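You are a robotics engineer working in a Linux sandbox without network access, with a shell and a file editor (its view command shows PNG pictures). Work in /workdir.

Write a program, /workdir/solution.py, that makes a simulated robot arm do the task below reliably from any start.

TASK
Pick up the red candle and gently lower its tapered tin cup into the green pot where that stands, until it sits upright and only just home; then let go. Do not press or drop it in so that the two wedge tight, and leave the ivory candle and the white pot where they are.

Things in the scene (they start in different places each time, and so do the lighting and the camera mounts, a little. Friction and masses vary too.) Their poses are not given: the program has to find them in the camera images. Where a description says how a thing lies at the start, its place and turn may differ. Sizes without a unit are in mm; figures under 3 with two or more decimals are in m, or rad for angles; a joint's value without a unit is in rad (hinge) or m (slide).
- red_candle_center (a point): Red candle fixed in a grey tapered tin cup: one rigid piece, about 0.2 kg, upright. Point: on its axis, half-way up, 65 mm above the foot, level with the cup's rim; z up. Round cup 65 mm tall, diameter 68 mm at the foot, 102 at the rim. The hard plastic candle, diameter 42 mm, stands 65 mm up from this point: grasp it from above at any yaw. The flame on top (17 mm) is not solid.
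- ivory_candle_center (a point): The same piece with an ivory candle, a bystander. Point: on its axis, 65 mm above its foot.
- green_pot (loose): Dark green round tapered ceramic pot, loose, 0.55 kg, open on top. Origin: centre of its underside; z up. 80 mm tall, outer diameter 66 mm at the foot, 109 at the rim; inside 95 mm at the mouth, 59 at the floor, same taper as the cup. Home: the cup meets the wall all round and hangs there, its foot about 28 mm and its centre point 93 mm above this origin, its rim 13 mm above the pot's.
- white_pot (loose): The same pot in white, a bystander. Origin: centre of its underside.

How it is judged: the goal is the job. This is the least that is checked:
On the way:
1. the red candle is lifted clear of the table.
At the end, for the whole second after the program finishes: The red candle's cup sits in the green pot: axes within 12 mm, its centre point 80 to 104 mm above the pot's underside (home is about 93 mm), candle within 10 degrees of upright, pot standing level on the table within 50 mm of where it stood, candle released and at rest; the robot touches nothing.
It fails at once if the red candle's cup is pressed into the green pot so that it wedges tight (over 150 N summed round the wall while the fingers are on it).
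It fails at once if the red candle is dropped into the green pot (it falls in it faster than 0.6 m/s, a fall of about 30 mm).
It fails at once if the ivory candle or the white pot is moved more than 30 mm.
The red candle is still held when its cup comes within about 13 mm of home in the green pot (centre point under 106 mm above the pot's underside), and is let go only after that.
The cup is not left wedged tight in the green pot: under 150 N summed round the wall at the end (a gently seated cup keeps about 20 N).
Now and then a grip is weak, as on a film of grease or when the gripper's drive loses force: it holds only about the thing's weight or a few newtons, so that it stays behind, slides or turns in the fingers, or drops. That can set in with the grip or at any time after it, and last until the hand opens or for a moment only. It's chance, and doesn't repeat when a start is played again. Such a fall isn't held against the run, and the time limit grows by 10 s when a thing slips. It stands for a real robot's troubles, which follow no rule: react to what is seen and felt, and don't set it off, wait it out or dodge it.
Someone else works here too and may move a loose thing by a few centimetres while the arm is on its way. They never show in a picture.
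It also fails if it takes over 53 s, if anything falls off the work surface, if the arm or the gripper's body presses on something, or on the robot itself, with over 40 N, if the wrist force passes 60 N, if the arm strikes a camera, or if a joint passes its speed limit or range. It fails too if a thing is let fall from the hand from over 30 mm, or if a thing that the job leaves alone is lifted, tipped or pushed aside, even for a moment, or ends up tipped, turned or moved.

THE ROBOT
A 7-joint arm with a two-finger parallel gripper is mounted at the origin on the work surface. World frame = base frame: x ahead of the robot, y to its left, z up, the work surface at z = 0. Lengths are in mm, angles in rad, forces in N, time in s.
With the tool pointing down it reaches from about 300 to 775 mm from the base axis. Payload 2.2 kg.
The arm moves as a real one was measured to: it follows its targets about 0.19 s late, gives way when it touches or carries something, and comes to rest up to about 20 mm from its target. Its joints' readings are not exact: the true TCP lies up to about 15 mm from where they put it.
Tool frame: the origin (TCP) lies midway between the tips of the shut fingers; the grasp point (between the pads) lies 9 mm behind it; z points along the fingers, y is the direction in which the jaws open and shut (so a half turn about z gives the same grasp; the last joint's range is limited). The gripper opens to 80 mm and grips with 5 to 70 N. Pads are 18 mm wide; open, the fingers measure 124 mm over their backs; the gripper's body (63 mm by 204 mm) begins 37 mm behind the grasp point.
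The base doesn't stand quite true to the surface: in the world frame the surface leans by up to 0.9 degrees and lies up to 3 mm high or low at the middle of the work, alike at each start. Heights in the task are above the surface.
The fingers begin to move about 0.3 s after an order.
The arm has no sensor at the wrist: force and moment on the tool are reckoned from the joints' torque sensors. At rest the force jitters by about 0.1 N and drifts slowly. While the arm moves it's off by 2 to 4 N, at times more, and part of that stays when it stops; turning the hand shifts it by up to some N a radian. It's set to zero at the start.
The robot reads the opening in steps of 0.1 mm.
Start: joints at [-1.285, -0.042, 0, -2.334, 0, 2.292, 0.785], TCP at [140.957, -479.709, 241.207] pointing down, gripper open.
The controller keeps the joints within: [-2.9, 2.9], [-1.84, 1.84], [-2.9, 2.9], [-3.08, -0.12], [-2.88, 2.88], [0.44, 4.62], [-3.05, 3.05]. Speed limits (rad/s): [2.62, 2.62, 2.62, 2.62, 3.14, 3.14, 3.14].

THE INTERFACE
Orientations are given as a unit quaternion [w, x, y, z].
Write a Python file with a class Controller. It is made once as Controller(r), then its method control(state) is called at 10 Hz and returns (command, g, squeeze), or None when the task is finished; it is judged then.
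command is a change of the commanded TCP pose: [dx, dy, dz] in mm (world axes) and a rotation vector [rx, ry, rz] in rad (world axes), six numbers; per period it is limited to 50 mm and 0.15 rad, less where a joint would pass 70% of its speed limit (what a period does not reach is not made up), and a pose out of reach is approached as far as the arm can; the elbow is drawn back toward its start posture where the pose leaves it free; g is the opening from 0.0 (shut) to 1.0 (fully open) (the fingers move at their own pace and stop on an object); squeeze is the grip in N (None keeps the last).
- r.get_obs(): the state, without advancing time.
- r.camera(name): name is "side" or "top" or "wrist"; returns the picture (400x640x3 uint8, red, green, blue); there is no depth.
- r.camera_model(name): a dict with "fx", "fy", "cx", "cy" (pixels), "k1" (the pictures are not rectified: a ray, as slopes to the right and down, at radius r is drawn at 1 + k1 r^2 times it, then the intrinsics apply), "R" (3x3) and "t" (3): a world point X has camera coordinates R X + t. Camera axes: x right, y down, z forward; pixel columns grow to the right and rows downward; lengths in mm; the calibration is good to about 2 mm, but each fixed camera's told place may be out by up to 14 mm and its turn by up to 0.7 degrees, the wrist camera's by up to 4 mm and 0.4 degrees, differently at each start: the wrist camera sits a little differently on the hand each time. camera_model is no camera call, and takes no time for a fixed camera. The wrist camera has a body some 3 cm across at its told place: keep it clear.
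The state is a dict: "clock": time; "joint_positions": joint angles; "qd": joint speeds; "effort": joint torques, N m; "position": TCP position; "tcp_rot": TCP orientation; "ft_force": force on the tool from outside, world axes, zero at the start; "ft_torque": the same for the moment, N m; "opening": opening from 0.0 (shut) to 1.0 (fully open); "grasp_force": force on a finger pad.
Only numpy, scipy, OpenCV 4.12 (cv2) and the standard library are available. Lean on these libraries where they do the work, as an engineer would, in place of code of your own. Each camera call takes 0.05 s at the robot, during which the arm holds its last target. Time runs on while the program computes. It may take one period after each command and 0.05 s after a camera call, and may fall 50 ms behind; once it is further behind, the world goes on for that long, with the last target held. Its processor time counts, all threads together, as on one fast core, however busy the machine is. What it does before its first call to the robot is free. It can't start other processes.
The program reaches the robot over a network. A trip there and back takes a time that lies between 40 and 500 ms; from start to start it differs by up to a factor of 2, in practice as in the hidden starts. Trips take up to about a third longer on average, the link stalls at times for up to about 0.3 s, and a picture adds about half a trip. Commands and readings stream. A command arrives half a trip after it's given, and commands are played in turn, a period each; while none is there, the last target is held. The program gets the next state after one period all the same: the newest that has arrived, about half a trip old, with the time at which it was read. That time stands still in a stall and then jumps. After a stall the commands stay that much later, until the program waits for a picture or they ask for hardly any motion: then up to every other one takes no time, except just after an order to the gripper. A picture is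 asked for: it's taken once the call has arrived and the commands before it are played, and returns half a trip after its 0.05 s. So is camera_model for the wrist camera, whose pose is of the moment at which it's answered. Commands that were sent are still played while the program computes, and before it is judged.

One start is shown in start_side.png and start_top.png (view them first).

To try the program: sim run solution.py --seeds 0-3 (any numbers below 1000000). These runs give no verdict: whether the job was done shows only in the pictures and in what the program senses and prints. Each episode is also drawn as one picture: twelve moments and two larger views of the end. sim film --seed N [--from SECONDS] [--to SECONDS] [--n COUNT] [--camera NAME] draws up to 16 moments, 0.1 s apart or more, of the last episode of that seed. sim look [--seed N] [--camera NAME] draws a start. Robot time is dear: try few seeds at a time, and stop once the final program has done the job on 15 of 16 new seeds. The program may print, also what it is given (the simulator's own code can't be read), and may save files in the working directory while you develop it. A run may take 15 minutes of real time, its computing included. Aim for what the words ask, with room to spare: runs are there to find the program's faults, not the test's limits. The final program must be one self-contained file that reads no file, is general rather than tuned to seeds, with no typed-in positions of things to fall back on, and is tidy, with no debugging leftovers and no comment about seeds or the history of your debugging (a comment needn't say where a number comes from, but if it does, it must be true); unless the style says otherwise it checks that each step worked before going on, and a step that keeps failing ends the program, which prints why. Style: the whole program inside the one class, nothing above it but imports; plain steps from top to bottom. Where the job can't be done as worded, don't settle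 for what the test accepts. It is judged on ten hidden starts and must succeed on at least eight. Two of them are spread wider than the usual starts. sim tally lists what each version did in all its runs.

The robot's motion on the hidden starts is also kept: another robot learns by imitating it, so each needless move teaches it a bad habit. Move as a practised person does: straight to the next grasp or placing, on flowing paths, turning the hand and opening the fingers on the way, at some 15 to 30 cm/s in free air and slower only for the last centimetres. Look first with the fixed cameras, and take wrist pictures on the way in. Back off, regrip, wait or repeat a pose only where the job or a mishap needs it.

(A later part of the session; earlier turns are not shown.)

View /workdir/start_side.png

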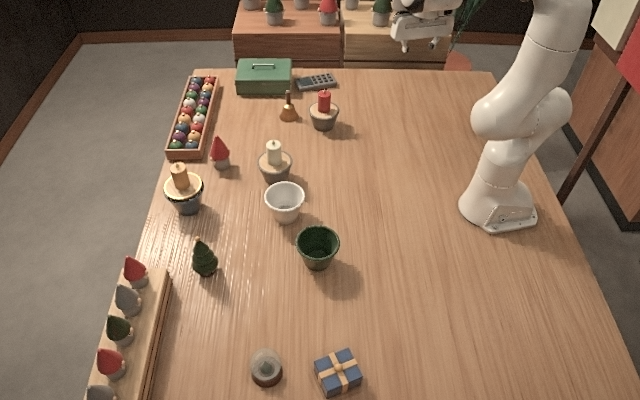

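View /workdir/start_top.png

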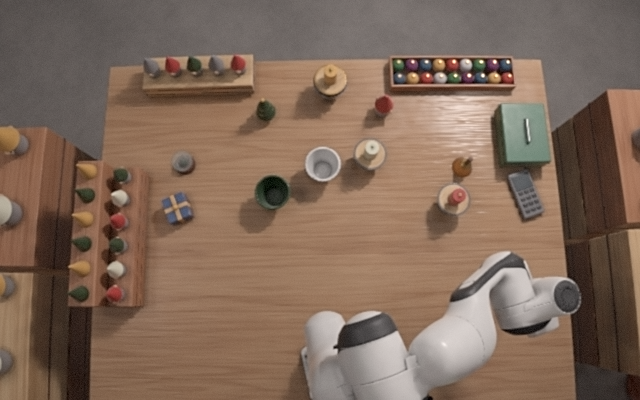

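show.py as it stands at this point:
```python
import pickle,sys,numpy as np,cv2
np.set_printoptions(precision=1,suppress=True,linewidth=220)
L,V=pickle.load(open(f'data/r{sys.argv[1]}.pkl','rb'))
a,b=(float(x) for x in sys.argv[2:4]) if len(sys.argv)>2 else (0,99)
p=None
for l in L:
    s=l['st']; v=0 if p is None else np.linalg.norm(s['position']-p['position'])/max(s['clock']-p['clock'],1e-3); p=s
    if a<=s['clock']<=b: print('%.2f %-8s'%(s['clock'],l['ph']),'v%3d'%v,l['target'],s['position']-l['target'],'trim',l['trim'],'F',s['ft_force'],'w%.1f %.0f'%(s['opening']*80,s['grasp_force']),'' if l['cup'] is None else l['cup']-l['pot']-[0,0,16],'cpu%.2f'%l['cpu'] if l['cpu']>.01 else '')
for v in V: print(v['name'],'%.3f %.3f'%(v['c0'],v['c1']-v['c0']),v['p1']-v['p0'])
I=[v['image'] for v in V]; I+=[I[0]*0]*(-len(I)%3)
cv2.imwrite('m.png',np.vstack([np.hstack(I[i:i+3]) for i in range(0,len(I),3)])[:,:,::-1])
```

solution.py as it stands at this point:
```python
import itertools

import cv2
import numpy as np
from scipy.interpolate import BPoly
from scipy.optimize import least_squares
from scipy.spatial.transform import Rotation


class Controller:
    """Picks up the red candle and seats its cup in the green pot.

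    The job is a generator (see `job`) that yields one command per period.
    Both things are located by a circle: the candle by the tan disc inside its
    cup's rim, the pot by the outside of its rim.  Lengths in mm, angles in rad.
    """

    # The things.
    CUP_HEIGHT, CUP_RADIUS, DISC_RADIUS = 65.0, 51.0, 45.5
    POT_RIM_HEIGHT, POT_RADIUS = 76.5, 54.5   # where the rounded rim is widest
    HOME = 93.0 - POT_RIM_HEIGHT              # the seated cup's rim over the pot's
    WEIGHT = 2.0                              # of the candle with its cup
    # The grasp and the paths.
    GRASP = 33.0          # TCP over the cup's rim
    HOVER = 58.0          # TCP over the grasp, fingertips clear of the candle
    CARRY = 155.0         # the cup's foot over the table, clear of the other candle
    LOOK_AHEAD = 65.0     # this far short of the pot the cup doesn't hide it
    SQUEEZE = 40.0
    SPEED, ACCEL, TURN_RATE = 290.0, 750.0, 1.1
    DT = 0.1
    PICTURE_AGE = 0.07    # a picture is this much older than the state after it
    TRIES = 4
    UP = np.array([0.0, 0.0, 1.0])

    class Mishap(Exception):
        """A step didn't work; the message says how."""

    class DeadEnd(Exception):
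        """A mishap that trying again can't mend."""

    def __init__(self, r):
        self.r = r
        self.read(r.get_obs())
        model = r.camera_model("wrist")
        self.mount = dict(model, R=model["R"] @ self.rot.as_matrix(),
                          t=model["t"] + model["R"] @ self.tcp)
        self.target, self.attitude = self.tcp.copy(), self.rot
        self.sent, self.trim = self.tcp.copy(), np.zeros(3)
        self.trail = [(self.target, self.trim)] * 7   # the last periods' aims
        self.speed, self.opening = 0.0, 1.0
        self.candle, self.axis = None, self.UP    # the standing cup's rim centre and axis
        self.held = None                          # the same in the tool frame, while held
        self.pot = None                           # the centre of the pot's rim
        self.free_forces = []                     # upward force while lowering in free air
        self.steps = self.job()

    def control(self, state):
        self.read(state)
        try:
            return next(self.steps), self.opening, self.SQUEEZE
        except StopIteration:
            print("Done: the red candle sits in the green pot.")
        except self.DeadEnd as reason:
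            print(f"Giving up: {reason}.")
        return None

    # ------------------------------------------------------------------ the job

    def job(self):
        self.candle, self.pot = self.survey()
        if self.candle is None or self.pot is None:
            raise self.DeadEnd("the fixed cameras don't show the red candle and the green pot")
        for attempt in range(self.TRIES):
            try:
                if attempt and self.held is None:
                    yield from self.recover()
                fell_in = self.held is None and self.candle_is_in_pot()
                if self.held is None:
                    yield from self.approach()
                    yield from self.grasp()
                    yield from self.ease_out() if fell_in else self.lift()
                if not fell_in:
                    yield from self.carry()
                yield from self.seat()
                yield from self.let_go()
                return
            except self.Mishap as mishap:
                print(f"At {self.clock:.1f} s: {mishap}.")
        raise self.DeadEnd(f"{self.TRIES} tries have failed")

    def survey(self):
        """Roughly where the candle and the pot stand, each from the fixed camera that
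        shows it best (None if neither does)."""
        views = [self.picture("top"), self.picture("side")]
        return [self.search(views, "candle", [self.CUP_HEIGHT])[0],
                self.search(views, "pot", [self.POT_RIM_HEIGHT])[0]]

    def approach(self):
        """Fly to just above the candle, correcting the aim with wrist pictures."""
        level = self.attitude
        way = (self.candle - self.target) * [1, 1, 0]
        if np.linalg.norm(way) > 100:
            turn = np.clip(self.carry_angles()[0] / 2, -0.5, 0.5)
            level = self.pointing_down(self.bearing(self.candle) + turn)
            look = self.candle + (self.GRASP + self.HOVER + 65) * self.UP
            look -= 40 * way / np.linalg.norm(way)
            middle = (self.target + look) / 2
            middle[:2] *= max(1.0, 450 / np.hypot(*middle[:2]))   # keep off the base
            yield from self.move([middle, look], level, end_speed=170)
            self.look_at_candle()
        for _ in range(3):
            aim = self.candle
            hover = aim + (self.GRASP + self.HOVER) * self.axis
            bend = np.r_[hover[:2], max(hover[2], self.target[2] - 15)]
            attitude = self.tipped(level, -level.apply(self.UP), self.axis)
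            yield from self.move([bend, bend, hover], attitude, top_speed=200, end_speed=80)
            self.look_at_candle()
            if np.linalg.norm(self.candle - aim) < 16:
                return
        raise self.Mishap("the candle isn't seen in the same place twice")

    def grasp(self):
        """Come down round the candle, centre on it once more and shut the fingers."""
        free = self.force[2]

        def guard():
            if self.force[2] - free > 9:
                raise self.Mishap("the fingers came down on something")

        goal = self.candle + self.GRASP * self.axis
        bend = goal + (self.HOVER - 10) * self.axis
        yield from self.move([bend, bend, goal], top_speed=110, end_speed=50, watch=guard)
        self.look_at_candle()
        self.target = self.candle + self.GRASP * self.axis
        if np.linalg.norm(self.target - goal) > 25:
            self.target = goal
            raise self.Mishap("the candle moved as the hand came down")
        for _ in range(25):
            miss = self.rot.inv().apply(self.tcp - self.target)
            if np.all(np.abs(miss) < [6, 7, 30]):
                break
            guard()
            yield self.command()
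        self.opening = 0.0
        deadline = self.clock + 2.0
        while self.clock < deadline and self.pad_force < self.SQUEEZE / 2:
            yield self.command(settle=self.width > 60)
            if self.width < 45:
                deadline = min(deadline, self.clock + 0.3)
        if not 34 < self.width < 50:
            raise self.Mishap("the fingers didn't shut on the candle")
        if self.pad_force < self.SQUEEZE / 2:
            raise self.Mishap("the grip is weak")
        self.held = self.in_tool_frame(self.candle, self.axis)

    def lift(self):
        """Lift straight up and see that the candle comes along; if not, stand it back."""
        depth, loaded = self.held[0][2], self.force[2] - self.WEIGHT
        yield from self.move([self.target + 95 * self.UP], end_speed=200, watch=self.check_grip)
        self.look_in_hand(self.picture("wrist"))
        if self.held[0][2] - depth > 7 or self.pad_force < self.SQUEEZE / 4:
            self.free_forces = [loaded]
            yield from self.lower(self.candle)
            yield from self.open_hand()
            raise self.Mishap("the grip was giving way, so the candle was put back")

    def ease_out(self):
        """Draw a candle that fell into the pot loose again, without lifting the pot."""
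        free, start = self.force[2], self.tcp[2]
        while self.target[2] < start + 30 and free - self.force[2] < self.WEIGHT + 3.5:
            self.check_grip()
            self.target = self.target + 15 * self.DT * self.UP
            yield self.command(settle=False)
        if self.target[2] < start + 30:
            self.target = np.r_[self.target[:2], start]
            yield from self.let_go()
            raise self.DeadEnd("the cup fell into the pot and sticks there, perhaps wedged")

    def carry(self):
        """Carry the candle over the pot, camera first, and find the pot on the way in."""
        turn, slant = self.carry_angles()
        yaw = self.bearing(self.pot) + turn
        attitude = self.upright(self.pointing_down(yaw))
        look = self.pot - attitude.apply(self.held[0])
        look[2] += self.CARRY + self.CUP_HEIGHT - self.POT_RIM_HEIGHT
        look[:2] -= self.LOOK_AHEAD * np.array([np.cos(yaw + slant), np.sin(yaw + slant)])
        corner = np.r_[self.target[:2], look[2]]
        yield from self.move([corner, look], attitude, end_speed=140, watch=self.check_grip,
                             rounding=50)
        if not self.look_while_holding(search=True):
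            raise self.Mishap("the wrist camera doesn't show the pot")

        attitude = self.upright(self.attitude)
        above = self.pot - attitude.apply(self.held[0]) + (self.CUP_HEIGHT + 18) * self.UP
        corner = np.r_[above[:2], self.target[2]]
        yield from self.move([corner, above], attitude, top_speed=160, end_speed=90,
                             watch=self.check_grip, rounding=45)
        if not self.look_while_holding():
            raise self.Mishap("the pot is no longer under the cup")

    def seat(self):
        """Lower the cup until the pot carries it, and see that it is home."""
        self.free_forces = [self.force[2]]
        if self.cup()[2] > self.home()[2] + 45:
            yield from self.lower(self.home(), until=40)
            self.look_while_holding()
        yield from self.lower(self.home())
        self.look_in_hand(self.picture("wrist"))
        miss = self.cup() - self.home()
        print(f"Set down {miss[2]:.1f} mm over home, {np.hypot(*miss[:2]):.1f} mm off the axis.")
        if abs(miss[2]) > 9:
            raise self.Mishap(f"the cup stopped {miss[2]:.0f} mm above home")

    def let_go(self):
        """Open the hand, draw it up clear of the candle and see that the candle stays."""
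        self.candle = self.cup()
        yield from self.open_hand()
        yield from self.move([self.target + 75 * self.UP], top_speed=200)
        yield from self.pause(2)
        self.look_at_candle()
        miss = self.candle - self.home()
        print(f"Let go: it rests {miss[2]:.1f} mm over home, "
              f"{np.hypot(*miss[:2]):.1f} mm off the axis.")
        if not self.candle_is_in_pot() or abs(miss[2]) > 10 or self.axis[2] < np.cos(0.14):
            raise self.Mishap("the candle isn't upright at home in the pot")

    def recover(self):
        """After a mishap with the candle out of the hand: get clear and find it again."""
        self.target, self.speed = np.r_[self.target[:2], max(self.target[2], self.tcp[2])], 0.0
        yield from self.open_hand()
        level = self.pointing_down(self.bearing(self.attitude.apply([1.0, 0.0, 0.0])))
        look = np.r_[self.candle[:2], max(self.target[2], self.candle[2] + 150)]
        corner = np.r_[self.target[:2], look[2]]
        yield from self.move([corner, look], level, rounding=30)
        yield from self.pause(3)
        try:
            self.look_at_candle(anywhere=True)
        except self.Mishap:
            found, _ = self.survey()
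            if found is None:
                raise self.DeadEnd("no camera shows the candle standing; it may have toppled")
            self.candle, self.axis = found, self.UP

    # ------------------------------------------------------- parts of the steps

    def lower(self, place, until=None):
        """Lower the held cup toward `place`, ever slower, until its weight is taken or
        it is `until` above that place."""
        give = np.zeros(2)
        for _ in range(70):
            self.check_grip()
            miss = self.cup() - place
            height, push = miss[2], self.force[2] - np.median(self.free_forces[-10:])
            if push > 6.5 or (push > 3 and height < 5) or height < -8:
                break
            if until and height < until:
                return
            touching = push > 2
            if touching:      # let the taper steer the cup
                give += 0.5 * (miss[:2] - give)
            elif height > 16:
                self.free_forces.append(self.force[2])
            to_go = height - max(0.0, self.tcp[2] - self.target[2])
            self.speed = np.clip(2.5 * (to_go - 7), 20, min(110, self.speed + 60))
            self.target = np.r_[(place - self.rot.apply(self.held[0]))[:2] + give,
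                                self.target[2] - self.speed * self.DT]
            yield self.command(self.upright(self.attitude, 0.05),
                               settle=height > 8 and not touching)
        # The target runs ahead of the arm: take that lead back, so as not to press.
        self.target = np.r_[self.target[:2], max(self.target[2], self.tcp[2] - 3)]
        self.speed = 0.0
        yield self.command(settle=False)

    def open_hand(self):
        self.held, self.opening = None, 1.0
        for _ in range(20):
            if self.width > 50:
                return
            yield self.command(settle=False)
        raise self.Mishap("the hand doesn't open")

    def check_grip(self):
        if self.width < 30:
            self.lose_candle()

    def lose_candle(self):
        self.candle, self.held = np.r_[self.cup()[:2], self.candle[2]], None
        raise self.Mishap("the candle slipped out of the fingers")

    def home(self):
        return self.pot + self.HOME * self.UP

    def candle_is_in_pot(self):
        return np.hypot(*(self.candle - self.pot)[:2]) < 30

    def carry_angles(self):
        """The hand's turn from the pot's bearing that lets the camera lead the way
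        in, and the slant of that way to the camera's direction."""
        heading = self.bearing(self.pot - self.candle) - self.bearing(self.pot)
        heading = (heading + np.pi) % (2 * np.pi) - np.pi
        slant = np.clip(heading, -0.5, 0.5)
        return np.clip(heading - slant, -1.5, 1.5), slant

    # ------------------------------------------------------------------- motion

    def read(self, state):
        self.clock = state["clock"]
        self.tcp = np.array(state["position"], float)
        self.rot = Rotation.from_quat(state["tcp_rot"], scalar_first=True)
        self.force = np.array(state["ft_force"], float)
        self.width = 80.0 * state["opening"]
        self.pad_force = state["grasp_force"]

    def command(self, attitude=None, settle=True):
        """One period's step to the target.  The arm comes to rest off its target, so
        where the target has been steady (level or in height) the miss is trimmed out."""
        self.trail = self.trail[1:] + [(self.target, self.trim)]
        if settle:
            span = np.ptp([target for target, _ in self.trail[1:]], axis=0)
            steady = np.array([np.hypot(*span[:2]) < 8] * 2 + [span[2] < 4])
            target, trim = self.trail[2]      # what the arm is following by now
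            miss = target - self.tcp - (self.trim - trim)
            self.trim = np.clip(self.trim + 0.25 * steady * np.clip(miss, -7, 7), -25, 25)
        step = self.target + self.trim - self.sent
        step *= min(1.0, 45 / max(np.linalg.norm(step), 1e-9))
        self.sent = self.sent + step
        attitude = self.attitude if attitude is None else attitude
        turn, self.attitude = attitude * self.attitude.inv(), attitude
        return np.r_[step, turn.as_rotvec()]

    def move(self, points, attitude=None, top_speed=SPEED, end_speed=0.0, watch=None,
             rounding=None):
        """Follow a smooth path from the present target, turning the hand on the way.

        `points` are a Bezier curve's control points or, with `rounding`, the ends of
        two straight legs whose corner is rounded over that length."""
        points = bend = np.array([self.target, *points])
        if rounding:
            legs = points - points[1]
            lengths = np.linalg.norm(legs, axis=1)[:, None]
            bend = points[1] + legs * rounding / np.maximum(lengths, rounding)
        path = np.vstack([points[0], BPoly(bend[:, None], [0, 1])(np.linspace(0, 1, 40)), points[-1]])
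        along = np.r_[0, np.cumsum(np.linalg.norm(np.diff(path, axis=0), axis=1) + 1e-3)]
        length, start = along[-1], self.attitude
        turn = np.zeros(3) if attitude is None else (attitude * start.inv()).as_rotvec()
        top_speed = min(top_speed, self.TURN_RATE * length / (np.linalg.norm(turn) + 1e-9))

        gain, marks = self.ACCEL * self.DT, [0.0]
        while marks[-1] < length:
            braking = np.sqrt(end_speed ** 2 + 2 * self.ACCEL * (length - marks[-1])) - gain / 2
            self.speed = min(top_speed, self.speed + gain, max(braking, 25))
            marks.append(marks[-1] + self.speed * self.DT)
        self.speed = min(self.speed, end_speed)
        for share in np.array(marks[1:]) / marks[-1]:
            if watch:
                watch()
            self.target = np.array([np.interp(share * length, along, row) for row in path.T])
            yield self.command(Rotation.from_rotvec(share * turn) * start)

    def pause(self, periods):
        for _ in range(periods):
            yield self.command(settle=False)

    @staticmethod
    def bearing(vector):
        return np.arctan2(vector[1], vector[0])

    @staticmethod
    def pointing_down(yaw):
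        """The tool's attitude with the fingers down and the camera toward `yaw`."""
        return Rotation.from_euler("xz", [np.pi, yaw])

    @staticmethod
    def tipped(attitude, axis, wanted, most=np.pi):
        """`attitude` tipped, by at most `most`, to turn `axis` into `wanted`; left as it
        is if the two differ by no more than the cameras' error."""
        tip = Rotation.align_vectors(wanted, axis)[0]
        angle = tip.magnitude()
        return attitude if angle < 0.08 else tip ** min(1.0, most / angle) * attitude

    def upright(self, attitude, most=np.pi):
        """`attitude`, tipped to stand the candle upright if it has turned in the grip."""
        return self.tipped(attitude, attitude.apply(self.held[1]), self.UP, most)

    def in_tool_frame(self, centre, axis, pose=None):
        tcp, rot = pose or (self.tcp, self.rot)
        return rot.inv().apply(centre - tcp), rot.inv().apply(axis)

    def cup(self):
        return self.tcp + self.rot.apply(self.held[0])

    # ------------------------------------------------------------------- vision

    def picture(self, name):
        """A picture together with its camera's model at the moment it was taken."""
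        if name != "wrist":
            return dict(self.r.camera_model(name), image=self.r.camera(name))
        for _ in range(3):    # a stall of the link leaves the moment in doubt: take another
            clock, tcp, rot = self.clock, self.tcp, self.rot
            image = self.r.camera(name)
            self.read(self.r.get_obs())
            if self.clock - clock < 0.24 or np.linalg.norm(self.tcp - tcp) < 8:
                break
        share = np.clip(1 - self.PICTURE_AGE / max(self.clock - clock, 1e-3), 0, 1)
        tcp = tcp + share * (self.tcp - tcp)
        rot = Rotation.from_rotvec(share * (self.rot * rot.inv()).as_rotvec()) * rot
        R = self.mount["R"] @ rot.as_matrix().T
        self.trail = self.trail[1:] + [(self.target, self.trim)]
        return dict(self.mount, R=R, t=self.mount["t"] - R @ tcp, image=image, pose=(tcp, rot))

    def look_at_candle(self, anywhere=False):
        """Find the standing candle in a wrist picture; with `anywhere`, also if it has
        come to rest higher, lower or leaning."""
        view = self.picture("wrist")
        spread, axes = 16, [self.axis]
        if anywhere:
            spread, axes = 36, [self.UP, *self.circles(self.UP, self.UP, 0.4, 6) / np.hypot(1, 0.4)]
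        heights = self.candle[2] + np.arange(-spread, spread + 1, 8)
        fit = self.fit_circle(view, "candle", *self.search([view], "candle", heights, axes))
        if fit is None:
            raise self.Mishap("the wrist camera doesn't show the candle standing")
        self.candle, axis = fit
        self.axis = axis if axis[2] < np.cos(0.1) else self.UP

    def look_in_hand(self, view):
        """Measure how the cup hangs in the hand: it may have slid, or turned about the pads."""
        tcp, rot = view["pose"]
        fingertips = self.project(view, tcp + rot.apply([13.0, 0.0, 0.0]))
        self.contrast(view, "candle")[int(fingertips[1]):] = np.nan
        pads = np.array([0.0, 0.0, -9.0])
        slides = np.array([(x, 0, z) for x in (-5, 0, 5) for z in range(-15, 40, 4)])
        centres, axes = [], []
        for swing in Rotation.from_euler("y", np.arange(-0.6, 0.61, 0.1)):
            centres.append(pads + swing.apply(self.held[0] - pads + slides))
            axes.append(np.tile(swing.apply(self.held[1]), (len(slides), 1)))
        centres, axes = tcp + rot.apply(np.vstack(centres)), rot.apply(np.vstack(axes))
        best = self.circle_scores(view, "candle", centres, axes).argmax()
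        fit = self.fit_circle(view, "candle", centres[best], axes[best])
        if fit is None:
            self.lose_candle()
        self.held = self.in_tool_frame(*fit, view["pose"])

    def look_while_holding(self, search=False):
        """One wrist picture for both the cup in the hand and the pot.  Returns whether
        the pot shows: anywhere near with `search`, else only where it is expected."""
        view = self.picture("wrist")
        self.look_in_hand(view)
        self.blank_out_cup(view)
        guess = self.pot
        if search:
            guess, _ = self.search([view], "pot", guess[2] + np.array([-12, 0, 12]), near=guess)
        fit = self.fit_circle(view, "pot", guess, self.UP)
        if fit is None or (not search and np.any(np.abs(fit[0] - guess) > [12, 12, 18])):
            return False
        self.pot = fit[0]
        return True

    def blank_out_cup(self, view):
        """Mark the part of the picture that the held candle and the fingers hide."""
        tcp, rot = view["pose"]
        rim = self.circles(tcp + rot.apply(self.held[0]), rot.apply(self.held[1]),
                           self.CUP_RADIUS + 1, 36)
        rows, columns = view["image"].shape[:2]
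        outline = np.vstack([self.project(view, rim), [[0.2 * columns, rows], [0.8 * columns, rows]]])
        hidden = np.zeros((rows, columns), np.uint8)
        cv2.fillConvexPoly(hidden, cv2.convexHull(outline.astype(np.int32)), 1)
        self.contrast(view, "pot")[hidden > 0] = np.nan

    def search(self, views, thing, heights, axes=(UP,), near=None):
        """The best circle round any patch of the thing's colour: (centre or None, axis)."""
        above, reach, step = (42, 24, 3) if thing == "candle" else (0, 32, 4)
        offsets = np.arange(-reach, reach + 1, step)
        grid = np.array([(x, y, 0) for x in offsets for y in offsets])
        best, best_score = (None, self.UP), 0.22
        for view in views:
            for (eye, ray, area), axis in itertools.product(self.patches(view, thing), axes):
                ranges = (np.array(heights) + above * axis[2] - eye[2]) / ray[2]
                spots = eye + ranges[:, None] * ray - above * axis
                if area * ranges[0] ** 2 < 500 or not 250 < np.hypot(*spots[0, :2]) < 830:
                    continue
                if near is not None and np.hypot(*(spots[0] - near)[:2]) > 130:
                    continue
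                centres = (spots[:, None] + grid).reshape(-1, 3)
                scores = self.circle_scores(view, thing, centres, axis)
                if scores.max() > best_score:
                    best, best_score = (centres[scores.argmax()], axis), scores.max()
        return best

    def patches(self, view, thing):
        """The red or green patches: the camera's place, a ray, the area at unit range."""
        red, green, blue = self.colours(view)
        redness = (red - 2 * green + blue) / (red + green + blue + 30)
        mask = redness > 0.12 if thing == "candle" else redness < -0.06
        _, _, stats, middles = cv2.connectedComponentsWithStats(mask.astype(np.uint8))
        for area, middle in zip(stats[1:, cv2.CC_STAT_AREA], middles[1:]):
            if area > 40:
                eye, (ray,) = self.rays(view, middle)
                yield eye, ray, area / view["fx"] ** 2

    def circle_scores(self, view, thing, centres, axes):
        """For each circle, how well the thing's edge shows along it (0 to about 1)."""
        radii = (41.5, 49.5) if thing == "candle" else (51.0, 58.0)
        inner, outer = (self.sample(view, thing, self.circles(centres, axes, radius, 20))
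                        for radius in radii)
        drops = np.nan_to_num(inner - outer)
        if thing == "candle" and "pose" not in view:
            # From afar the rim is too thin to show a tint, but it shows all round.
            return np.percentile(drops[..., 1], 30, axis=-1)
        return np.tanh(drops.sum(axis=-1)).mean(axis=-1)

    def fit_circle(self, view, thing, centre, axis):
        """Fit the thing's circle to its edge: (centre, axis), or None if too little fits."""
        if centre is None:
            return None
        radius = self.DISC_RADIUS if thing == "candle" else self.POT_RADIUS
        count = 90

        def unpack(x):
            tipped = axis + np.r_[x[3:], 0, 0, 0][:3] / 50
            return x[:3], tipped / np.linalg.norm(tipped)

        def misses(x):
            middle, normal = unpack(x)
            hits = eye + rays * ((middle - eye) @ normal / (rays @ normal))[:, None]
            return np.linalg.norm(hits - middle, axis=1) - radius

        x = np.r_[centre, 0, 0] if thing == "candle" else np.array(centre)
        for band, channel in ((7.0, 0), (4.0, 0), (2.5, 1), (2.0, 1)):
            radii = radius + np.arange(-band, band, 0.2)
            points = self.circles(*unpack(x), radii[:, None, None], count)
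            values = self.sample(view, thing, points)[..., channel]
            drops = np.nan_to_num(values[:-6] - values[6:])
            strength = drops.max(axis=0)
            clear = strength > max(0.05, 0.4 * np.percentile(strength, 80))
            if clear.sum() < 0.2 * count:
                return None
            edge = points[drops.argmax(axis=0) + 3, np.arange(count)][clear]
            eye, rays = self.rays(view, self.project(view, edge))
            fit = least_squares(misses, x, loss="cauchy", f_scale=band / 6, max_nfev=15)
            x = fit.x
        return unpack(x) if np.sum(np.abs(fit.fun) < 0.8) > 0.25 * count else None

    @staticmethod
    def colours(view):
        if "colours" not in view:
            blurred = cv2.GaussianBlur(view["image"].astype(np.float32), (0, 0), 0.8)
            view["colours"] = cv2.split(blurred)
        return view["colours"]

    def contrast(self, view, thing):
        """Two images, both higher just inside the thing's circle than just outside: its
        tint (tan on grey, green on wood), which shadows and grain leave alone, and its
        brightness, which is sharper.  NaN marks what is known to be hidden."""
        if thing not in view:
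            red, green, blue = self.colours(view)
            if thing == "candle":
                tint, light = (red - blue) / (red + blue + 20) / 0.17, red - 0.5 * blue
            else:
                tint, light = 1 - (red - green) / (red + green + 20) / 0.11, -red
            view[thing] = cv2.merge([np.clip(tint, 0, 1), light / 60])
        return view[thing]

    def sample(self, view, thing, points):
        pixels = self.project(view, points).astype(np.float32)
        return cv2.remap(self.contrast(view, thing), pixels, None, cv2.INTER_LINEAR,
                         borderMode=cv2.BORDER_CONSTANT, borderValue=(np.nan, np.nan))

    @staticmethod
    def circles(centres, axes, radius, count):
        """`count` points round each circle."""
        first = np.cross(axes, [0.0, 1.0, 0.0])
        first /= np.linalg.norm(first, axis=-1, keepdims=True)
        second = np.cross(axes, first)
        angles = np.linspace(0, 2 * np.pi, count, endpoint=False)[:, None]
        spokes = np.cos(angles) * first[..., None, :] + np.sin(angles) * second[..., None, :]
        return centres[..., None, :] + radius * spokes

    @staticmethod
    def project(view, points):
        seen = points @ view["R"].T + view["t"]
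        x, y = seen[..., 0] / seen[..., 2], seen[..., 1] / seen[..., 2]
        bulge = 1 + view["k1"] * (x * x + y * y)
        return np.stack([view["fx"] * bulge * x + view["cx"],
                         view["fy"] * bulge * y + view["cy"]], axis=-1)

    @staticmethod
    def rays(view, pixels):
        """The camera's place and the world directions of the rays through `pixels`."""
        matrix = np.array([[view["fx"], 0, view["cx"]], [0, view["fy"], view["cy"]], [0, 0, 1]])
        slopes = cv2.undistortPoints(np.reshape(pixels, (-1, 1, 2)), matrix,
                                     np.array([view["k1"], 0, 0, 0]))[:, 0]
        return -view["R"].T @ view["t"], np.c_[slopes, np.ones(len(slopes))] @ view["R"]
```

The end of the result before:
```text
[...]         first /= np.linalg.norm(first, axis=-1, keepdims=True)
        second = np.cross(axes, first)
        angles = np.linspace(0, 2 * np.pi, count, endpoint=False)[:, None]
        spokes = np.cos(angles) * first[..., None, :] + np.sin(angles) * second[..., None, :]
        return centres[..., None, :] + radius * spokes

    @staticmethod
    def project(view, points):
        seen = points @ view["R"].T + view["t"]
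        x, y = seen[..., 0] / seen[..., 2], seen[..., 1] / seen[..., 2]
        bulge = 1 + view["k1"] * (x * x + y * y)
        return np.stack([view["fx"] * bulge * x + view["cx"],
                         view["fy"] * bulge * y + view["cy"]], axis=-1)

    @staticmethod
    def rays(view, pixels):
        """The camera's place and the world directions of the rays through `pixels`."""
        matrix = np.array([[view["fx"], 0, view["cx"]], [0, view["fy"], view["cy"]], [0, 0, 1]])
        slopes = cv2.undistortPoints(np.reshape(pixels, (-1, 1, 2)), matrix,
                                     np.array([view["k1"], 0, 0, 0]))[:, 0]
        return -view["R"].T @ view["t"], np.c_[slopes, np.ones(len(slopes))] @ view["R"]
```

```bash
cd /workdir; cat > e7.py <<'E'
exec(open('ed.py').read())
rep("import itertools\n\n","")
rep('''        self.candle, self.axis = None, self.UP    # the standing cup's rim centre and axis
        self.held = None                          # the same in the tool frame, while held
        self.pot = None                           # the centre of the pot's rim
        self.free_forces = []                     # upward force while lowering in free air
''','''        self.candle = None        # the centre of the cup's rim, where it last stood
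        self.held = None          # that centre and the axis in the tool frame, while held
        self.pot = None           # the centre of the pot's rim
        self.free_forces = []     # the upward force while lowering in free air
''')
rep('''                    yield from self.ease_out() if fell_in else self.lift()
''','''                    yield from (self.ease_out() if fell_in else self.lift())
''')
rep('''        return [self.search(views, "candle", [self.CUP_HEIGHT])[0],
                self.search(views, "pot", [self.POT_RIM_HEIGHT])[0]]''','''        return (self.search(views, "candle", [self.CUP_HEIGHT]),
                self.search(views, "pot", [self.POT_RIM_HEIGHT]))''')
rep("        level = self.attitude\n","")
rep("            level = self.pointing_down(self.bearing(self.candle) + turn)","            attitude = self.pointing_down(self.bearing(self.candle) + turn)")
rep("[middle, look], level,","[middle, look], attitude,")
rep("(self.GRASP + self.HOVER) * self.axis","(self.GRASP + self.HOVER) * self.UP")
rep("            attitude = self.tipped(level, -level.apply(self.UP), self.axis)\n","")
rep("[bend, bend, hover], attitude, top","[bend, bend, hover], top")
rep("goal = self.candle + self.GRASP * self.axis","goal = self.candle + self.GRASP * self.UP")
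rep("(self.HOVER - 10) * self.axis","(self.HOVER - 10) * self.UP")
rep('''        self.look_at_candle()
        self.target = self.candle + self.GRASP * self.axis
''','''        axis = self.look_at_candle()
        leaning = axis[2] < np.cos(self.TILT_ERROR)
        self.target = self.candle + self.GRASP * (axis if leaning else self.UP)
''')
rep("self.in_tool_frame(self.candle, self.axis)","self.in_tool_frame(self.candle, axis, (self.tcp, self.rot))")
body('in_tool_frame','''
    @staticmethod
    def in_tool_frame(centre, axis, pose):
        tcp, rot = pose
        return rot.inv().apply(centre - tcp), rot.inv().apply(axis)
''')
rep("    TRIES = 4\n","    TILT_ERROR = 0.08     # a smaller measured tilt is taken for the arm's and camera's error\n    TRIES = 4\n")
rep('''        self.look_at_candle()
        miss = self.candle - self.home()''','''        axis = self.look_at_candle()
        miss = self.candle - self.home()''')
rep("self.axis[2] < np.cos(0.14)","axis[2] < np.cos(0.14)")
rep("self.look_at_candle(anywhere=True)","self.look_at_candle(spread=36)")
rep('''            found, _ = self.survey()
            if found is None:
                raise self.DeadEnd("no camera shows the candle standing; it may have toppled")
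            self.candle, self.axis = found, self.UP
''','''            self.candle, _ = self.survey()
        if self.candle is None:
            raise self.DeadEnd("no camera shows the candle standing; it may have toppled")
''')
rep('f"the cup stopped {miss[2]:.0f} mm above home"','"the cup has stopped, but not at home"')
s=s[:s.index('    @staticmethod\n    def tipped')]+s[s.index('    def upright'):]
body('upright','''
    def upright(self, attitude, most=np.pi):
        """`attitude`, tipped (by at most `most`) to stand the candle upright if it has
        turned in the grip."""
        tip = Rotation.align_vectors(self.UP, attitude.apply(self.held[1]))[0]
        angle = tip.magnitude()
        return attitude if angle < self.TILT_ERROR else tip ** min(1.0, most / angle) * attitude
''')
body('look_at_candle','''
    def look_at_candle(self, spread=16):
        """Find the standing candle, up to `spread` higher or lower than it was thought to
        be, in a wrist picture.  Returns its axis, which is vague from straight above."""
        view = self.picture("wrist")
        guess = self.search([view], "candle", self.candle[2] + np.arange(-spread, spread + 1, 8))
        fit = self.fit_circle(view, "candle", guess, self.UP)
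        if fit is None:
            raise self.Mishap("the wrist camera doesn't show the candle standing")
        self.candle, axis = fit
        return axis
''')
rep("guess, _ = self.search(","guess = self.search(")
body('search','''
    def search(self, views, thing, heights, near=None):
        """The centre of the best level circle at a patch of the thing's colour, or None."""
        above, reach, step = (42, 24, 3) if thing == "candle" else (0, 32, 4)
        offsets = np.arange(-reach, reach + 1, step)
        grid = np.array([(x, y, -above) for x in offsets for y in offsets])
        best, best_score = None, 0.22
        for view in views:
            for eye, ray, area in self.patches(view, thing):
                ranges = (np.array(heights) + above - eye[2]) / ray[2]
                spots = eye + ranges[:, None] * ray
                if area * ranges[0] ** 2 < 500 or not 250 < np.hypot(*spots[0, :2]) < 830:
                    continue      # too small, or out of reach
                if near is not None and np.hypot(*(spots[0] - near)[:2]) > 130:
                    continue
                centres = (spots[:, None] + grid).reshape(-1, 3)
                scores = self.circle_scores(view, thing, centres, self.UP)
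                if scores.max() > best_score:
                    best, best_score = centres[scores.argmax()], scores.max()
        return best
''')
rep('''            tipped = axis + np.r_[x[3:], 0, 0, 0][:3] / 50
''','''            tipped = axis + np.r_[x[3:], 0] / 50 if thing == "candle" else axis
''')
rep('''        """Fit the thing's circle to its edge: (centre, axis), or None if too little fits."""''','''        """Fit the thing's circle to its edge, from a guess; only the candle's may tilt.
        Returns (centre, axis), or None if too little of the edge fits."""''')
rep('''        path = np.vstack([points[0], BPoly(bend[:, None], [0, 1])(np.linspace(0, 1, 40)), points[-1]])
''','''        curve = BPoly(bend[:, None], [0, 1])(np.linspace(0, 1, 40))
        path = np.vstack([points[0], curve, points[-1]])
''')
rep('''        outline = np.vstack([self.project(view, rim), [[0.2 * columns, rows], [0.8 * columns, rows]]])
''','''        knuckles = [[0.2 * columns, rows], [0.8 * columns, rows]]
        outline = np.vstack([self.project(view, rim), knuckles])
''')
open('solution.py','w').write(s)
E
python3 e7.py; grep -n "self.axis" solution.py; awk 'length>100' solution.py; sed -n '/def lower/,/def read/p' solution.py
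cat solution.py devtail.py > dev_d.py; cat >> dev_d.py <<'E'

Logged = Controller
class Controller(Logged):
    """Development only: fakes a bad first result."""
    lets=0
    def let_go(s):
        yield from super().let_go(); s.lets+=1
        if s.lets==1: raise s.Mishap('FAKE')
E
sim run dev_d.py --seeds 15; python3 show.py 18 14 22
```

```text
    def lower(self, place, until=None):
        """Lower the held cup toward `place`, ever slower, until its weight is taken or
        it is `until` above that place."""
        give = np.zeros(2)
        for _ in range(70):
            self.check_grip()
            miss = self.cup() - place
            height, push = miss[2], self.force[2] - np.median(self.free_forces[-10:])
            if push > 6.5 or (push > 3 and height < 5) or height < -8:
                break
            if until and height < until:
                return
            touching = push > 2
            if touching:      # let the taper steer the cup
                give += 0.5 * (miss[:2] - give)
            elif height > 16:
                self.free_forces.append(self.force[2])
            to_go = height - max(0.0, self.tcp[2] - self.target[2])
            self.speed = np.clip(2.5 * (to_go - 7), 20, min(110, self.speed + 60))
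            self.target = np.r_[(place - self.rot.apply(self.held[0]))[:2] + give,
                                self.target[2] - self.speed * self.DT]
            yield self.command(self.upright(self.attitude, 0.05),
                               settle=height > 8 and not touching)
        # The target runs ahead of the arm: take that lead back, so as not to press.
        self.target = np.r_[self.target[:2], max(self.target[2], self.tcp[2] - 3)]
        self.speed = 0.0
        yield self.command(settle=False)

    def open_hand(self):
        self.held, self.opening = None, 1.0
        for _ in range(20):
            if self.width > 50:
                return
            yield self.command(settle=False)
        raise self.Mishap("the hand doesn't open")

    def check_grip(self):
        if self.width < 30:
            self.lose_candle()

    def lose_candle(self):
        self.candle, self.held = np.r_[self.cup()[:2], self.candle[2]], None
        raise self.Mishap("the candle slipped out of the fingers")

    def home(self):
        return self.pot + self.HOME * self.UP

    def candle_is_in_pot(self):
        return np.hypot(*(self.candle - self.pot)[:2]) < 30

    def carry_angles(self):
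        """The hand's turn from the pot's bearing that lets the camera lead the way
        in, and the slant of that way to the camera's direction."""
        heading = self.bearing(self.pot - self.candle) - self.bearing(self.pot)
        heading = (heading + np.pi) % (2 * np.pi) - np.pi
        slant = np.clip(heading, -0.5, 0.5)
        return np.clip(heading - slant, -1.5, 1.5), slant

    # ------------------------------------------------------------------- motion

    def read(self, state):
seed 15: ran (22.07 s, 0.1 s of it while the program computed)
  peaks (forces smoothed over 0.04 s; joint_speed as a share of its limit): {'wrist_N': 4.1, 'joint_speed': 0.23}
  printed:
      2.67 candle [647.48 -91.53  70.95] [0.13 0.11] hand [ 75.93 -25.85 153.25] w 80.0
      3.29 candle [645.27 -93.62  68.88] [-0.02  0.02] hand [  6.56   5.58 117.88] w 80.0
      4.01 candle [644.85 -92.11  70.53] [-0.    0.03] hand [ 2.72 -1.2  46.87] w 80.0
      5.44 candle [651.37 -91.78 118.87] [-0.03  0.02] hand [-1.65 -2.4  27.84] w 41.1
      7.15 candle [624.34 212.19 218.03] [-0.03 -0.02] hand [-1.73 -2.42 28.01] w 41.1
      7.15 pot [641.08 262.52  81.09] [0. 0.] hand [ 48.46 -10.66 165.78] w 41.1
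      7.92 candle [630.82 260.84 188.85] [-0.01 -0.03] hand [-1.68 -2.47 28.24] w 41.1
      7.92 pot [641.24 262.53  79.87] [0. 0.] hand [  3.46   8.28 137.08] w 41.1
      8.64 candle [638.63 259.48 123.89] [-0.   -0.01] hand [-1.79 -2.47 28.2 ] w 41.1
      8.64 pot [639.86 264.31  81.34] [0. 0.] hand [ 3.45 -2.65 70.72] w 41.1
      10.26 candle [639.87 265.02  99.11] [-0.01  0.01] hand [-2.   -2.43 28.24] w 41.1
    Set down 1.3 mm over home, 0.8 mm off the axis.
      11.90 candle [640.3  263.64  97.15] [-0.03  0.02] hand [-11.21  -9.23 103.84] w 80.0
    Let go: it rests -0.7 mm over home, 0.8 mm off the axis.
    At 11.9 s: FAKE.
      12.81 candle [641.03 262.75  98.64] [-0.04  0.02] hand [ -4.22  -3.5  152.65] w 80.0
      13.43 candle [640.83 263.69  97.89] [-0.02  0.02] hand [  6.03   3.14 118.15] w 80.0
      14.15 candle [639.97 264.94  97.48] [-0.02  0.02] hand [ 3.22  0.71 54.45] w 80.0
      19.18 candle [635.91 264.97  99.25] [-0.03  0.02] hand [ 2.36 -1.62 34.26] w 41.2
    Set down 1.4 mm over home, 4.0 mm off the axis.
      20.70 candle [636.88 263.36  98.82] [-0.03  0.02] hand [ -1.36  -3.56 108.71] w 80.0
    Let go: it rests 1.0 mm over home, 3.1 mm off the axis.
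    Done: the red candle sits in the green pot.
    saved r18 max cpu 0.129
seed 15 drawn, picture: /workdir/pics/film_23_15.png
1 run
14.03 grasp    v117 [640.  264.9 130.5] [-1.8 -2.1 27.7] trim [-1.5  2.   5.5] F [-3.6 -3.   1.3] w80.0 0  cpu0.07
14.24 grasp    v 98 [640.  264.9 130.5] [-1.5 -2.2  6.3] trim [-1.1  2.2  5.5] F [-3.7 -3.2  1.3] w80.0 0  
14.35 grasp    v 30 [640.  264.9 130.5] [-1.6 -2.2  2.9] trim [-0.8  2.3  5.5] F [-4.  -3.3  0.8] w80.0 0  
14.45 grasp    v  6 [640.  264.9 130.5] [-1.7 -1.6  2.9] trim [-0.4  2.3  4.9] F [-3.2 -2.6  1.3] w80.0 0  
14.54 grasp    v  6 [640.  264.9 130.5] [-1.9 -1.   2.9] trim [-0.3  2.4  4.3] F [-3.4 -2.5  1.5] w77.8 0  
14.65 grasp    v  2 [640.  264.9 130.5] [-2.  -0.7  2.9] trim [-0.1  2.5  3.9] F [-3.3 -2.3  1.2] w68.4 0  
14.75 grasp    v  0 [640.  264.9 130.5] [-2.  -0.7  2.9] trim [-0.1  2.5  3.9] F [-3.6 -2.6  1.4] w58.7 0  
14.85 grasp    v  1 [640.  264.9 130.5] [-1.9 -0.9  2.9] trim [-0.1  2.5  3.9] F [-3.1 -2.6  1.3] w48.7 0  
14.94 ease_out v 12 [640.  264.9 132. ] [-1.  -1.5  1.6] trim [-0.1  2.5  3.9] F [-4.6 -2.8  2.3] w41.2 39 [0.1 0.6 0.1] 
15.05 ease_out v  0 [640.  264.9 133.5] [-1.  -1.4  0.1] trim [-0.1  2.5  3.9] F [-3.6 -3.5  1. ] w41.2 40 [0.1 0.7 0.2] 
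15.14 ease_out v  0 [640.  264.9 135. ] [-1.  -1.4 -1.4] trim [-0.1  2.5  3.9] F [-3.6 -3.4  1. ] w41.2 40 [0.1 0.8 0.2] 
15.25 ease_out v  0 [640.  264.9 136.5] [-1.  -1.4 -2.9] trim [-0.1  2.5  3.9] F [-3.7 -3.5  1.1] w41.2 40 [0.1 0.7 0.1] 
15.35 ease_out v  0 [640.  264.9 138. ] [-1.  -1.4 -4.4] trim [-0.1  2.5  3.9] F [-3.7 -3.5  1.2] w41.2 40 [0.1 0.8 0.1] 
15.44 ease_out v  0 [640.  264.9 139.5] [-1.  -1.4 -5.9] trim [-0.1  2.5  3.9] F [-3.7 -3.6  1. ] w41.2 40 [0.1 0.7 0.2] 
15.55 ease_out v  0 [640.  264.9 141. ] [-1.  -1.4 -7.3] trim [-0.1  2.5  3.9] F [-3.8 -3.5  0.5] w41.2 40 [0.1 0.8 0.2] 
15.65 ease_out v  0 [640.  264.9 142.5] [-1.  -1.3 -8.8] trim [-0.1  2.5  3.9] F [-3.9 -3.6 -0.1] w41.2 40 [0.1 0.8 0.3] 
15.74 ease_out v  0 [640.  264.9 144. ] [ -0.9  -1.3 -10.3] trim [-0.1  2.5  3.9] F [-4.  -3.7 -0.7] w41.2 40 [0.2 0.8 0.3] 
15.85 ease_out v  1 [640.  264.9 145.5] [ -0.9  -1.2 -11.7] trim [-0.1  2.5  3.9] F [-4.3 -3.7 -0.8] w41.2 40 [0.2 0.9 0.3] 
15.95 ease_out v  2 [640.  264.9 147. ] [ -0.8  -1.1 -13. ] trim [-0.1  2.5  3.9] F [-4.6 -3.8 -0.9] w41.2 40 [0.3 1.1 0.6] 
16.04 ease_out v  6 [640.  264.9 148.5] [ -0.7  -0.9 -14. ] trim [-0.1  2.5  3.9] F [-4.8 -3.8 -1.5] w41.2 40 [0.4 1.2 1.1] 
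16.14 ease_out v 10 [640.  264.9 150. ] [ -0.5  -0.7 -14.4] trim [-0.1  2.5  3.9] F [-4.9 -3.3 -1.3] w41.2 40 [0.7 1.5 2.1] 
16.25 ease_out v 14 [640.  264.9 151.5] [ -0.2  -0.4 -14.4] trim [-0.1  2.5  3.9] F [-4.6 -3.5 -2.1] w41.2 40 [1.1 1.8 3.6] 
16.34 ease_out v 15 [640.  264.9 153. ] [  0.2  -0.2 -14.6] trim [-0.1  2.5  3.9] F [-5.1 -3.2 -1.7] w41.2 40 [1.5 2.1 4.9] 
16.44 ease_out v 15 [640.  264.9 154.5] [  0.5   0.1 -14.6] trim [-0.1  2.5  3.9] F [-6.  -3.6 -2.1] w41.2 40 [1.9 2.3 6.4] 
16.55 ease_out v 15 [640.  264.9 156. ] [  0.9   0.3 -14.6] trim [-0.1  2.5  3.9] F [-5.2 -3.8 -2.2] w41.2 40 [2.4 2.6 8. ] 
16.64 ease_out v 14 [640.  264.9 157.5] [  1.2   0.5 -14.8] trim [-0.1  2.5  3.9] F [-5.  -3.9 -1.5] w41.2 40 [2.7 2.9 9.3] 
16.75 ease_out v 13 [640.  264.9 159. ] [  1.4   0.6 -14.8] trim [-0.1  2.5  3.9] F [-4.6 -3.9 -1.2] w41.2 40 [ 3.   3.  10.7] 
16.84 ease_out v 14 [640.  264.9 160.5] [  1.5   0.7 -15. ] trim [-0.1  2.5  3.9] F [-3.9 -4.1 -1.3] w41.2 40 [ 3.2  3.1 12.1] 
16.95 ease_out v 15 [640.  264.9 162. ] [  1.7   0.7 -14.8] trim [-0.1  2.5  3.9] F [-3.9 -4.2 -2.1] w41.2 40 [ 3.4  3.  13.8] 
17.04 ease_out v 15 [640.  264.9 163.5] [  1.9   0.6 -14.8] trim [-0.1  2.5  3.9] F [-3.6 -3.3 -1.7] w41.2 40 [ 3.6  3.  15.2] 
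17.15 ease_out v 16 [640.  264.9 165. ] [  2.1   0.6 -14.6] trim [-0.1  2.5  3.9] F [-3.8 -3.2 -2.5] w41.2 40 [ 3.9  3.  17. ] 
17.24 seat     v 16 [638.2 262.5 162.2] [  4.1   3.  -10.3] trim [-0.7  2.3  3.9] F [-3.2 -2.7 -2.8] w41.2 40 [ 4.1  3.  18.5] 
17.34 seat     v 15 [638.2 262.5 159.1] [ 4.3  3.1 -5.6] trim [-1.2  2.2  3.9] F [-4.2 -3.1 -3. ] w41.2 40 [ 4.3  3.1 20.1] 
17.45 seat     v 12 [638.2 262.5 155.6] [ 4.6  3.1 -0.8] trim [-1.6  2.1  3.9] F [-4.7 -3.7 -2. ] w41.2 40 [ 4.6  3.1 21.4] 
17.55 seat     v  4 [638.2 262.5 152.1] [4.8 2.7 2.8] trim [-2.   2.1  3.9] F [-4.5 -3.5 -2.1] w41.2 40 [ 4.8  2.7 21.5] 
17.64 seat     v  5 [638.2 262.5 149.3] [4.6 2.3 5.3] trim [-2.6  1.7  3.9] F [-4.1 -2.9 -1.7] w41.2 40 [ 4.6  2.3 21.2] 
17.75 seat     v 16 [638.3 262.6 147.2] [3.4 1.7 6.1] trim [-3.   1.4  3.9] F [-2.5 -3.1 -1.8] w41.2 40 [ 3.4  1.7 19.8] 
17.85 seat     v 27 [638.4 262.6 145.2] [1.6 0.9 6. ] trim [-3.   1.3  3.9] F [-4.4 -1.9 -1. ] w41.2 40 [ 1.6  0.9 17.8] 
17.95 seat     v 29 [638.6 262.7 143.2] [-0.3  0.   5.8] trim [-2.7  1.5  3.9] F [-3.4 -2.6 -1. ] w41.2 40 [-0.3  0.  15.6] 
18.04 seat     v 23 [638.7 262.8 141.2] [-1.7 -0.6  6.2] trim [-2.2  1.7  3.9] F [-3.5 -2.3 -0.4] w41.2 40 [-1.7 -0.6 13.9] 
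18.15 seat     v 17 [637.5 262.3 139.2] [-1.3 -0.5  6.4] trim [-2.2  1.7  3.9] F [-3.2 -2.3  0.9] w41.2 40 [-2.5 -1.  12.2] 
18.25 seat     v 10 [636.9 262.1 137.2] [-0.7 -0.2  7.4] trim [-2.2  1.7  3.9] F [-2.4 -2.6  1.1] w41.2 40 [-2.7 -1.  11.2] 
18.34 seat     v  9 [636.6 262.  135.2] [-0.3 -0.1  8.6] trim [-2.2  1.7  3.9] F [-2.1 -2.4  0.7] w41.2 40 [-2.5 -0.9 10.4] 
18.45 seat     v 12 [636.6 262.  133.2] [0.  0.  9.3] trim [-2.2  1.7  3.9] F [-2.2 -2.1  0.4] w41.2 40 [-2.2 -0.8  9.1] 
18.55 seat     v 17 [636.6 262.  131.2] [0.  0.1 9.5] trim [-2.2  1.7  3.9] F [-2.3 -1.8 -0.1] w41.2 40 [-2.2 -0.7  7.3] 
18.65 seat     v 21 [636.6 262.  129.2] [-0.1  0.1  9.4] trim [-2.2  1.7  3.9] F [-2.9 -2.5 -0.9] w41.2 40 [-2.3 -0.7  5.2] 
18.75 seat     v 22 [636.5 262.  127.2] [-0.1  0.   9.1] trim [-2.2  1.7  3.9] F [-3.6 -2.7  0.3] w41.2 40 [-2.4 -0.7  2.9] 
18.85 seat     v 21 [636.4 262.1 125.2] [-0.1  0.   9. ] trim [-2.2  1.7  3.9] F [-2.1 -1.9  0.8] w41.2 40 [-2.5 -0.7  0.7] 
18.95 seat     v  7 [636.4 262.1 130.5] [0.1 0.3 3. ] trim [-2.2  1.7  3.9] F [-3.  -2.3  2.5] w41.2 40 [-2.3 -0.3  0.1] 
19.04 let_go   v  0 [636.4 262.1 130.5] [0.1 0.3 3. ] trim [-2.2  1.7  3.9] F [-3.1 -2.3  3.1] w41.2 40  cpu0.07
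19.27 let_go   v  0 [636.4 262.1 130.5] [0.1 0.3 3. ] trim [-2.2  1.7  3.9] F [-3.3 -2.4  2.9] w41.2 40  
19.37 let_go   v  0 [636.4 262.1 130.5] [0.1 0.3 3. ] trim [-2.2  1.7  3.9] F [-3.3 -2.3  3. ] w41.2 40  
19.47 let_go   v  0 [636.4 262.1 130.5] [0.1 0.3 3. ] trim [-2.2  1.7  3.9] F [-3.3 -2.4  2.9] w41.2 40  
19.57 let_go   v  0 [636.4 262.1 130.5] [0.1 0.3 3. ] trim [-2.2  1.7  3.9] F [-4.3 -2.7  1.6] w44.0 0  
19.68 let_go   v  0 [636.4 262.1 137.8] [ 0.1  0.2 -4.3] trim [-2.3  1.7  3.9] F [-4.3 -2.7  1.8] w52.8 0  
19.77 let_go   v  0 [636.4 262.1 152.3] [  0.1   0.2 -18.8] trim [-2.3  1.7  3.9] F [-4.3 -2.7  1.8] w62.5 0  
19.88 let_go   v  0 [636.4 262.1 171.7] [  0.1   0.2 -38.1] trim [-2.3  1.6  3.9] F [-4.1 -2.6  1.6] w72.5 0  
19.97 let_go   v 15 [636.4 262.1 189.4] [  0.5   0.4 -54.6] trim [-2.4  1.6  3.9] F [-4.1 -3.   0.3] w78.7 0  
20.07 let_go   v 71 [636.4 262.1 199.9] [  2.2   1.  -58.1] trim [-2.9  1.4  3.9] F [-2.7 -1.9 -0.9] w79.9 0  
20.18 let_go   v146 [636.4 262.1 203.1] [  3.5   1.3 -45.6] trim [-3.6  1.1  3.9] F [-4.2 -3.3 -0.1] w80.0 0  
20.27 let_go   v192 [636.4 262.1 205.5] [  3.9   1.3 -28.8] trim [-4.3  0.9  3.9] F [-3.7 -1.7  1.2] w80.0 0  
20.38 let_go   v170 [636.4 262.1 205.5] [  3.4   1.  -11.8] trim [-4.3  0.9  3.9] F [-3.  -2.9  1. ] w80.0 0  
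20.48 let_go   v102 [636.4 262.1 205.5] [ 2.6  0.8 -1.5] trim [-4.3  0.9  3.9] F [-3.  -3.4  2. ] w80.0 0  
20.57          v 36 [636.4 262.1 205.5] [2.2 0.8 2.1] trim [-4.3  0.9  3.9] F [-3.6 -4.   1.3] w80.0 0  cpu0.08
top 0.025 0.000 [0. 0. 0.]
side 0.025 0.000 [0. 0. 0.]
wrist 2.550 0.117 [22.3 18.2 -1.7]
wrist 3.175 0.117 [  3.3   1.7 -20.5]
wrist 3.883 0.125 [  0.    0.8 -14.2]
wrist 5.308 0.133 [ 0.9 -0.6 33.2]
wrist 6.567 0.583 [-6.4 77.5  2.7]
wrist 7.792 0.125 [  0.4   4.1 -19.8]
wrist 8.517 0.125 [ 0.   1.2 -8.9]
wrist 10.142 0.117 [0.2 0.2 0.1]
wrist 11.667 0.233 [-0.7 -0.1  5.1]
wrist 12.692 0.117 [-0.3 -0.3 -0.6]
wrist 13.300 0.125 [ -0.6  -0.3 -19. ]
wrist 14.025 0.125 [  0.3  -0.  -14.2]
wrist 19.042 0.133 [0. 0. 0.]
wrist 20.575 0.125 [-0.3 -0.  -0.1]
```

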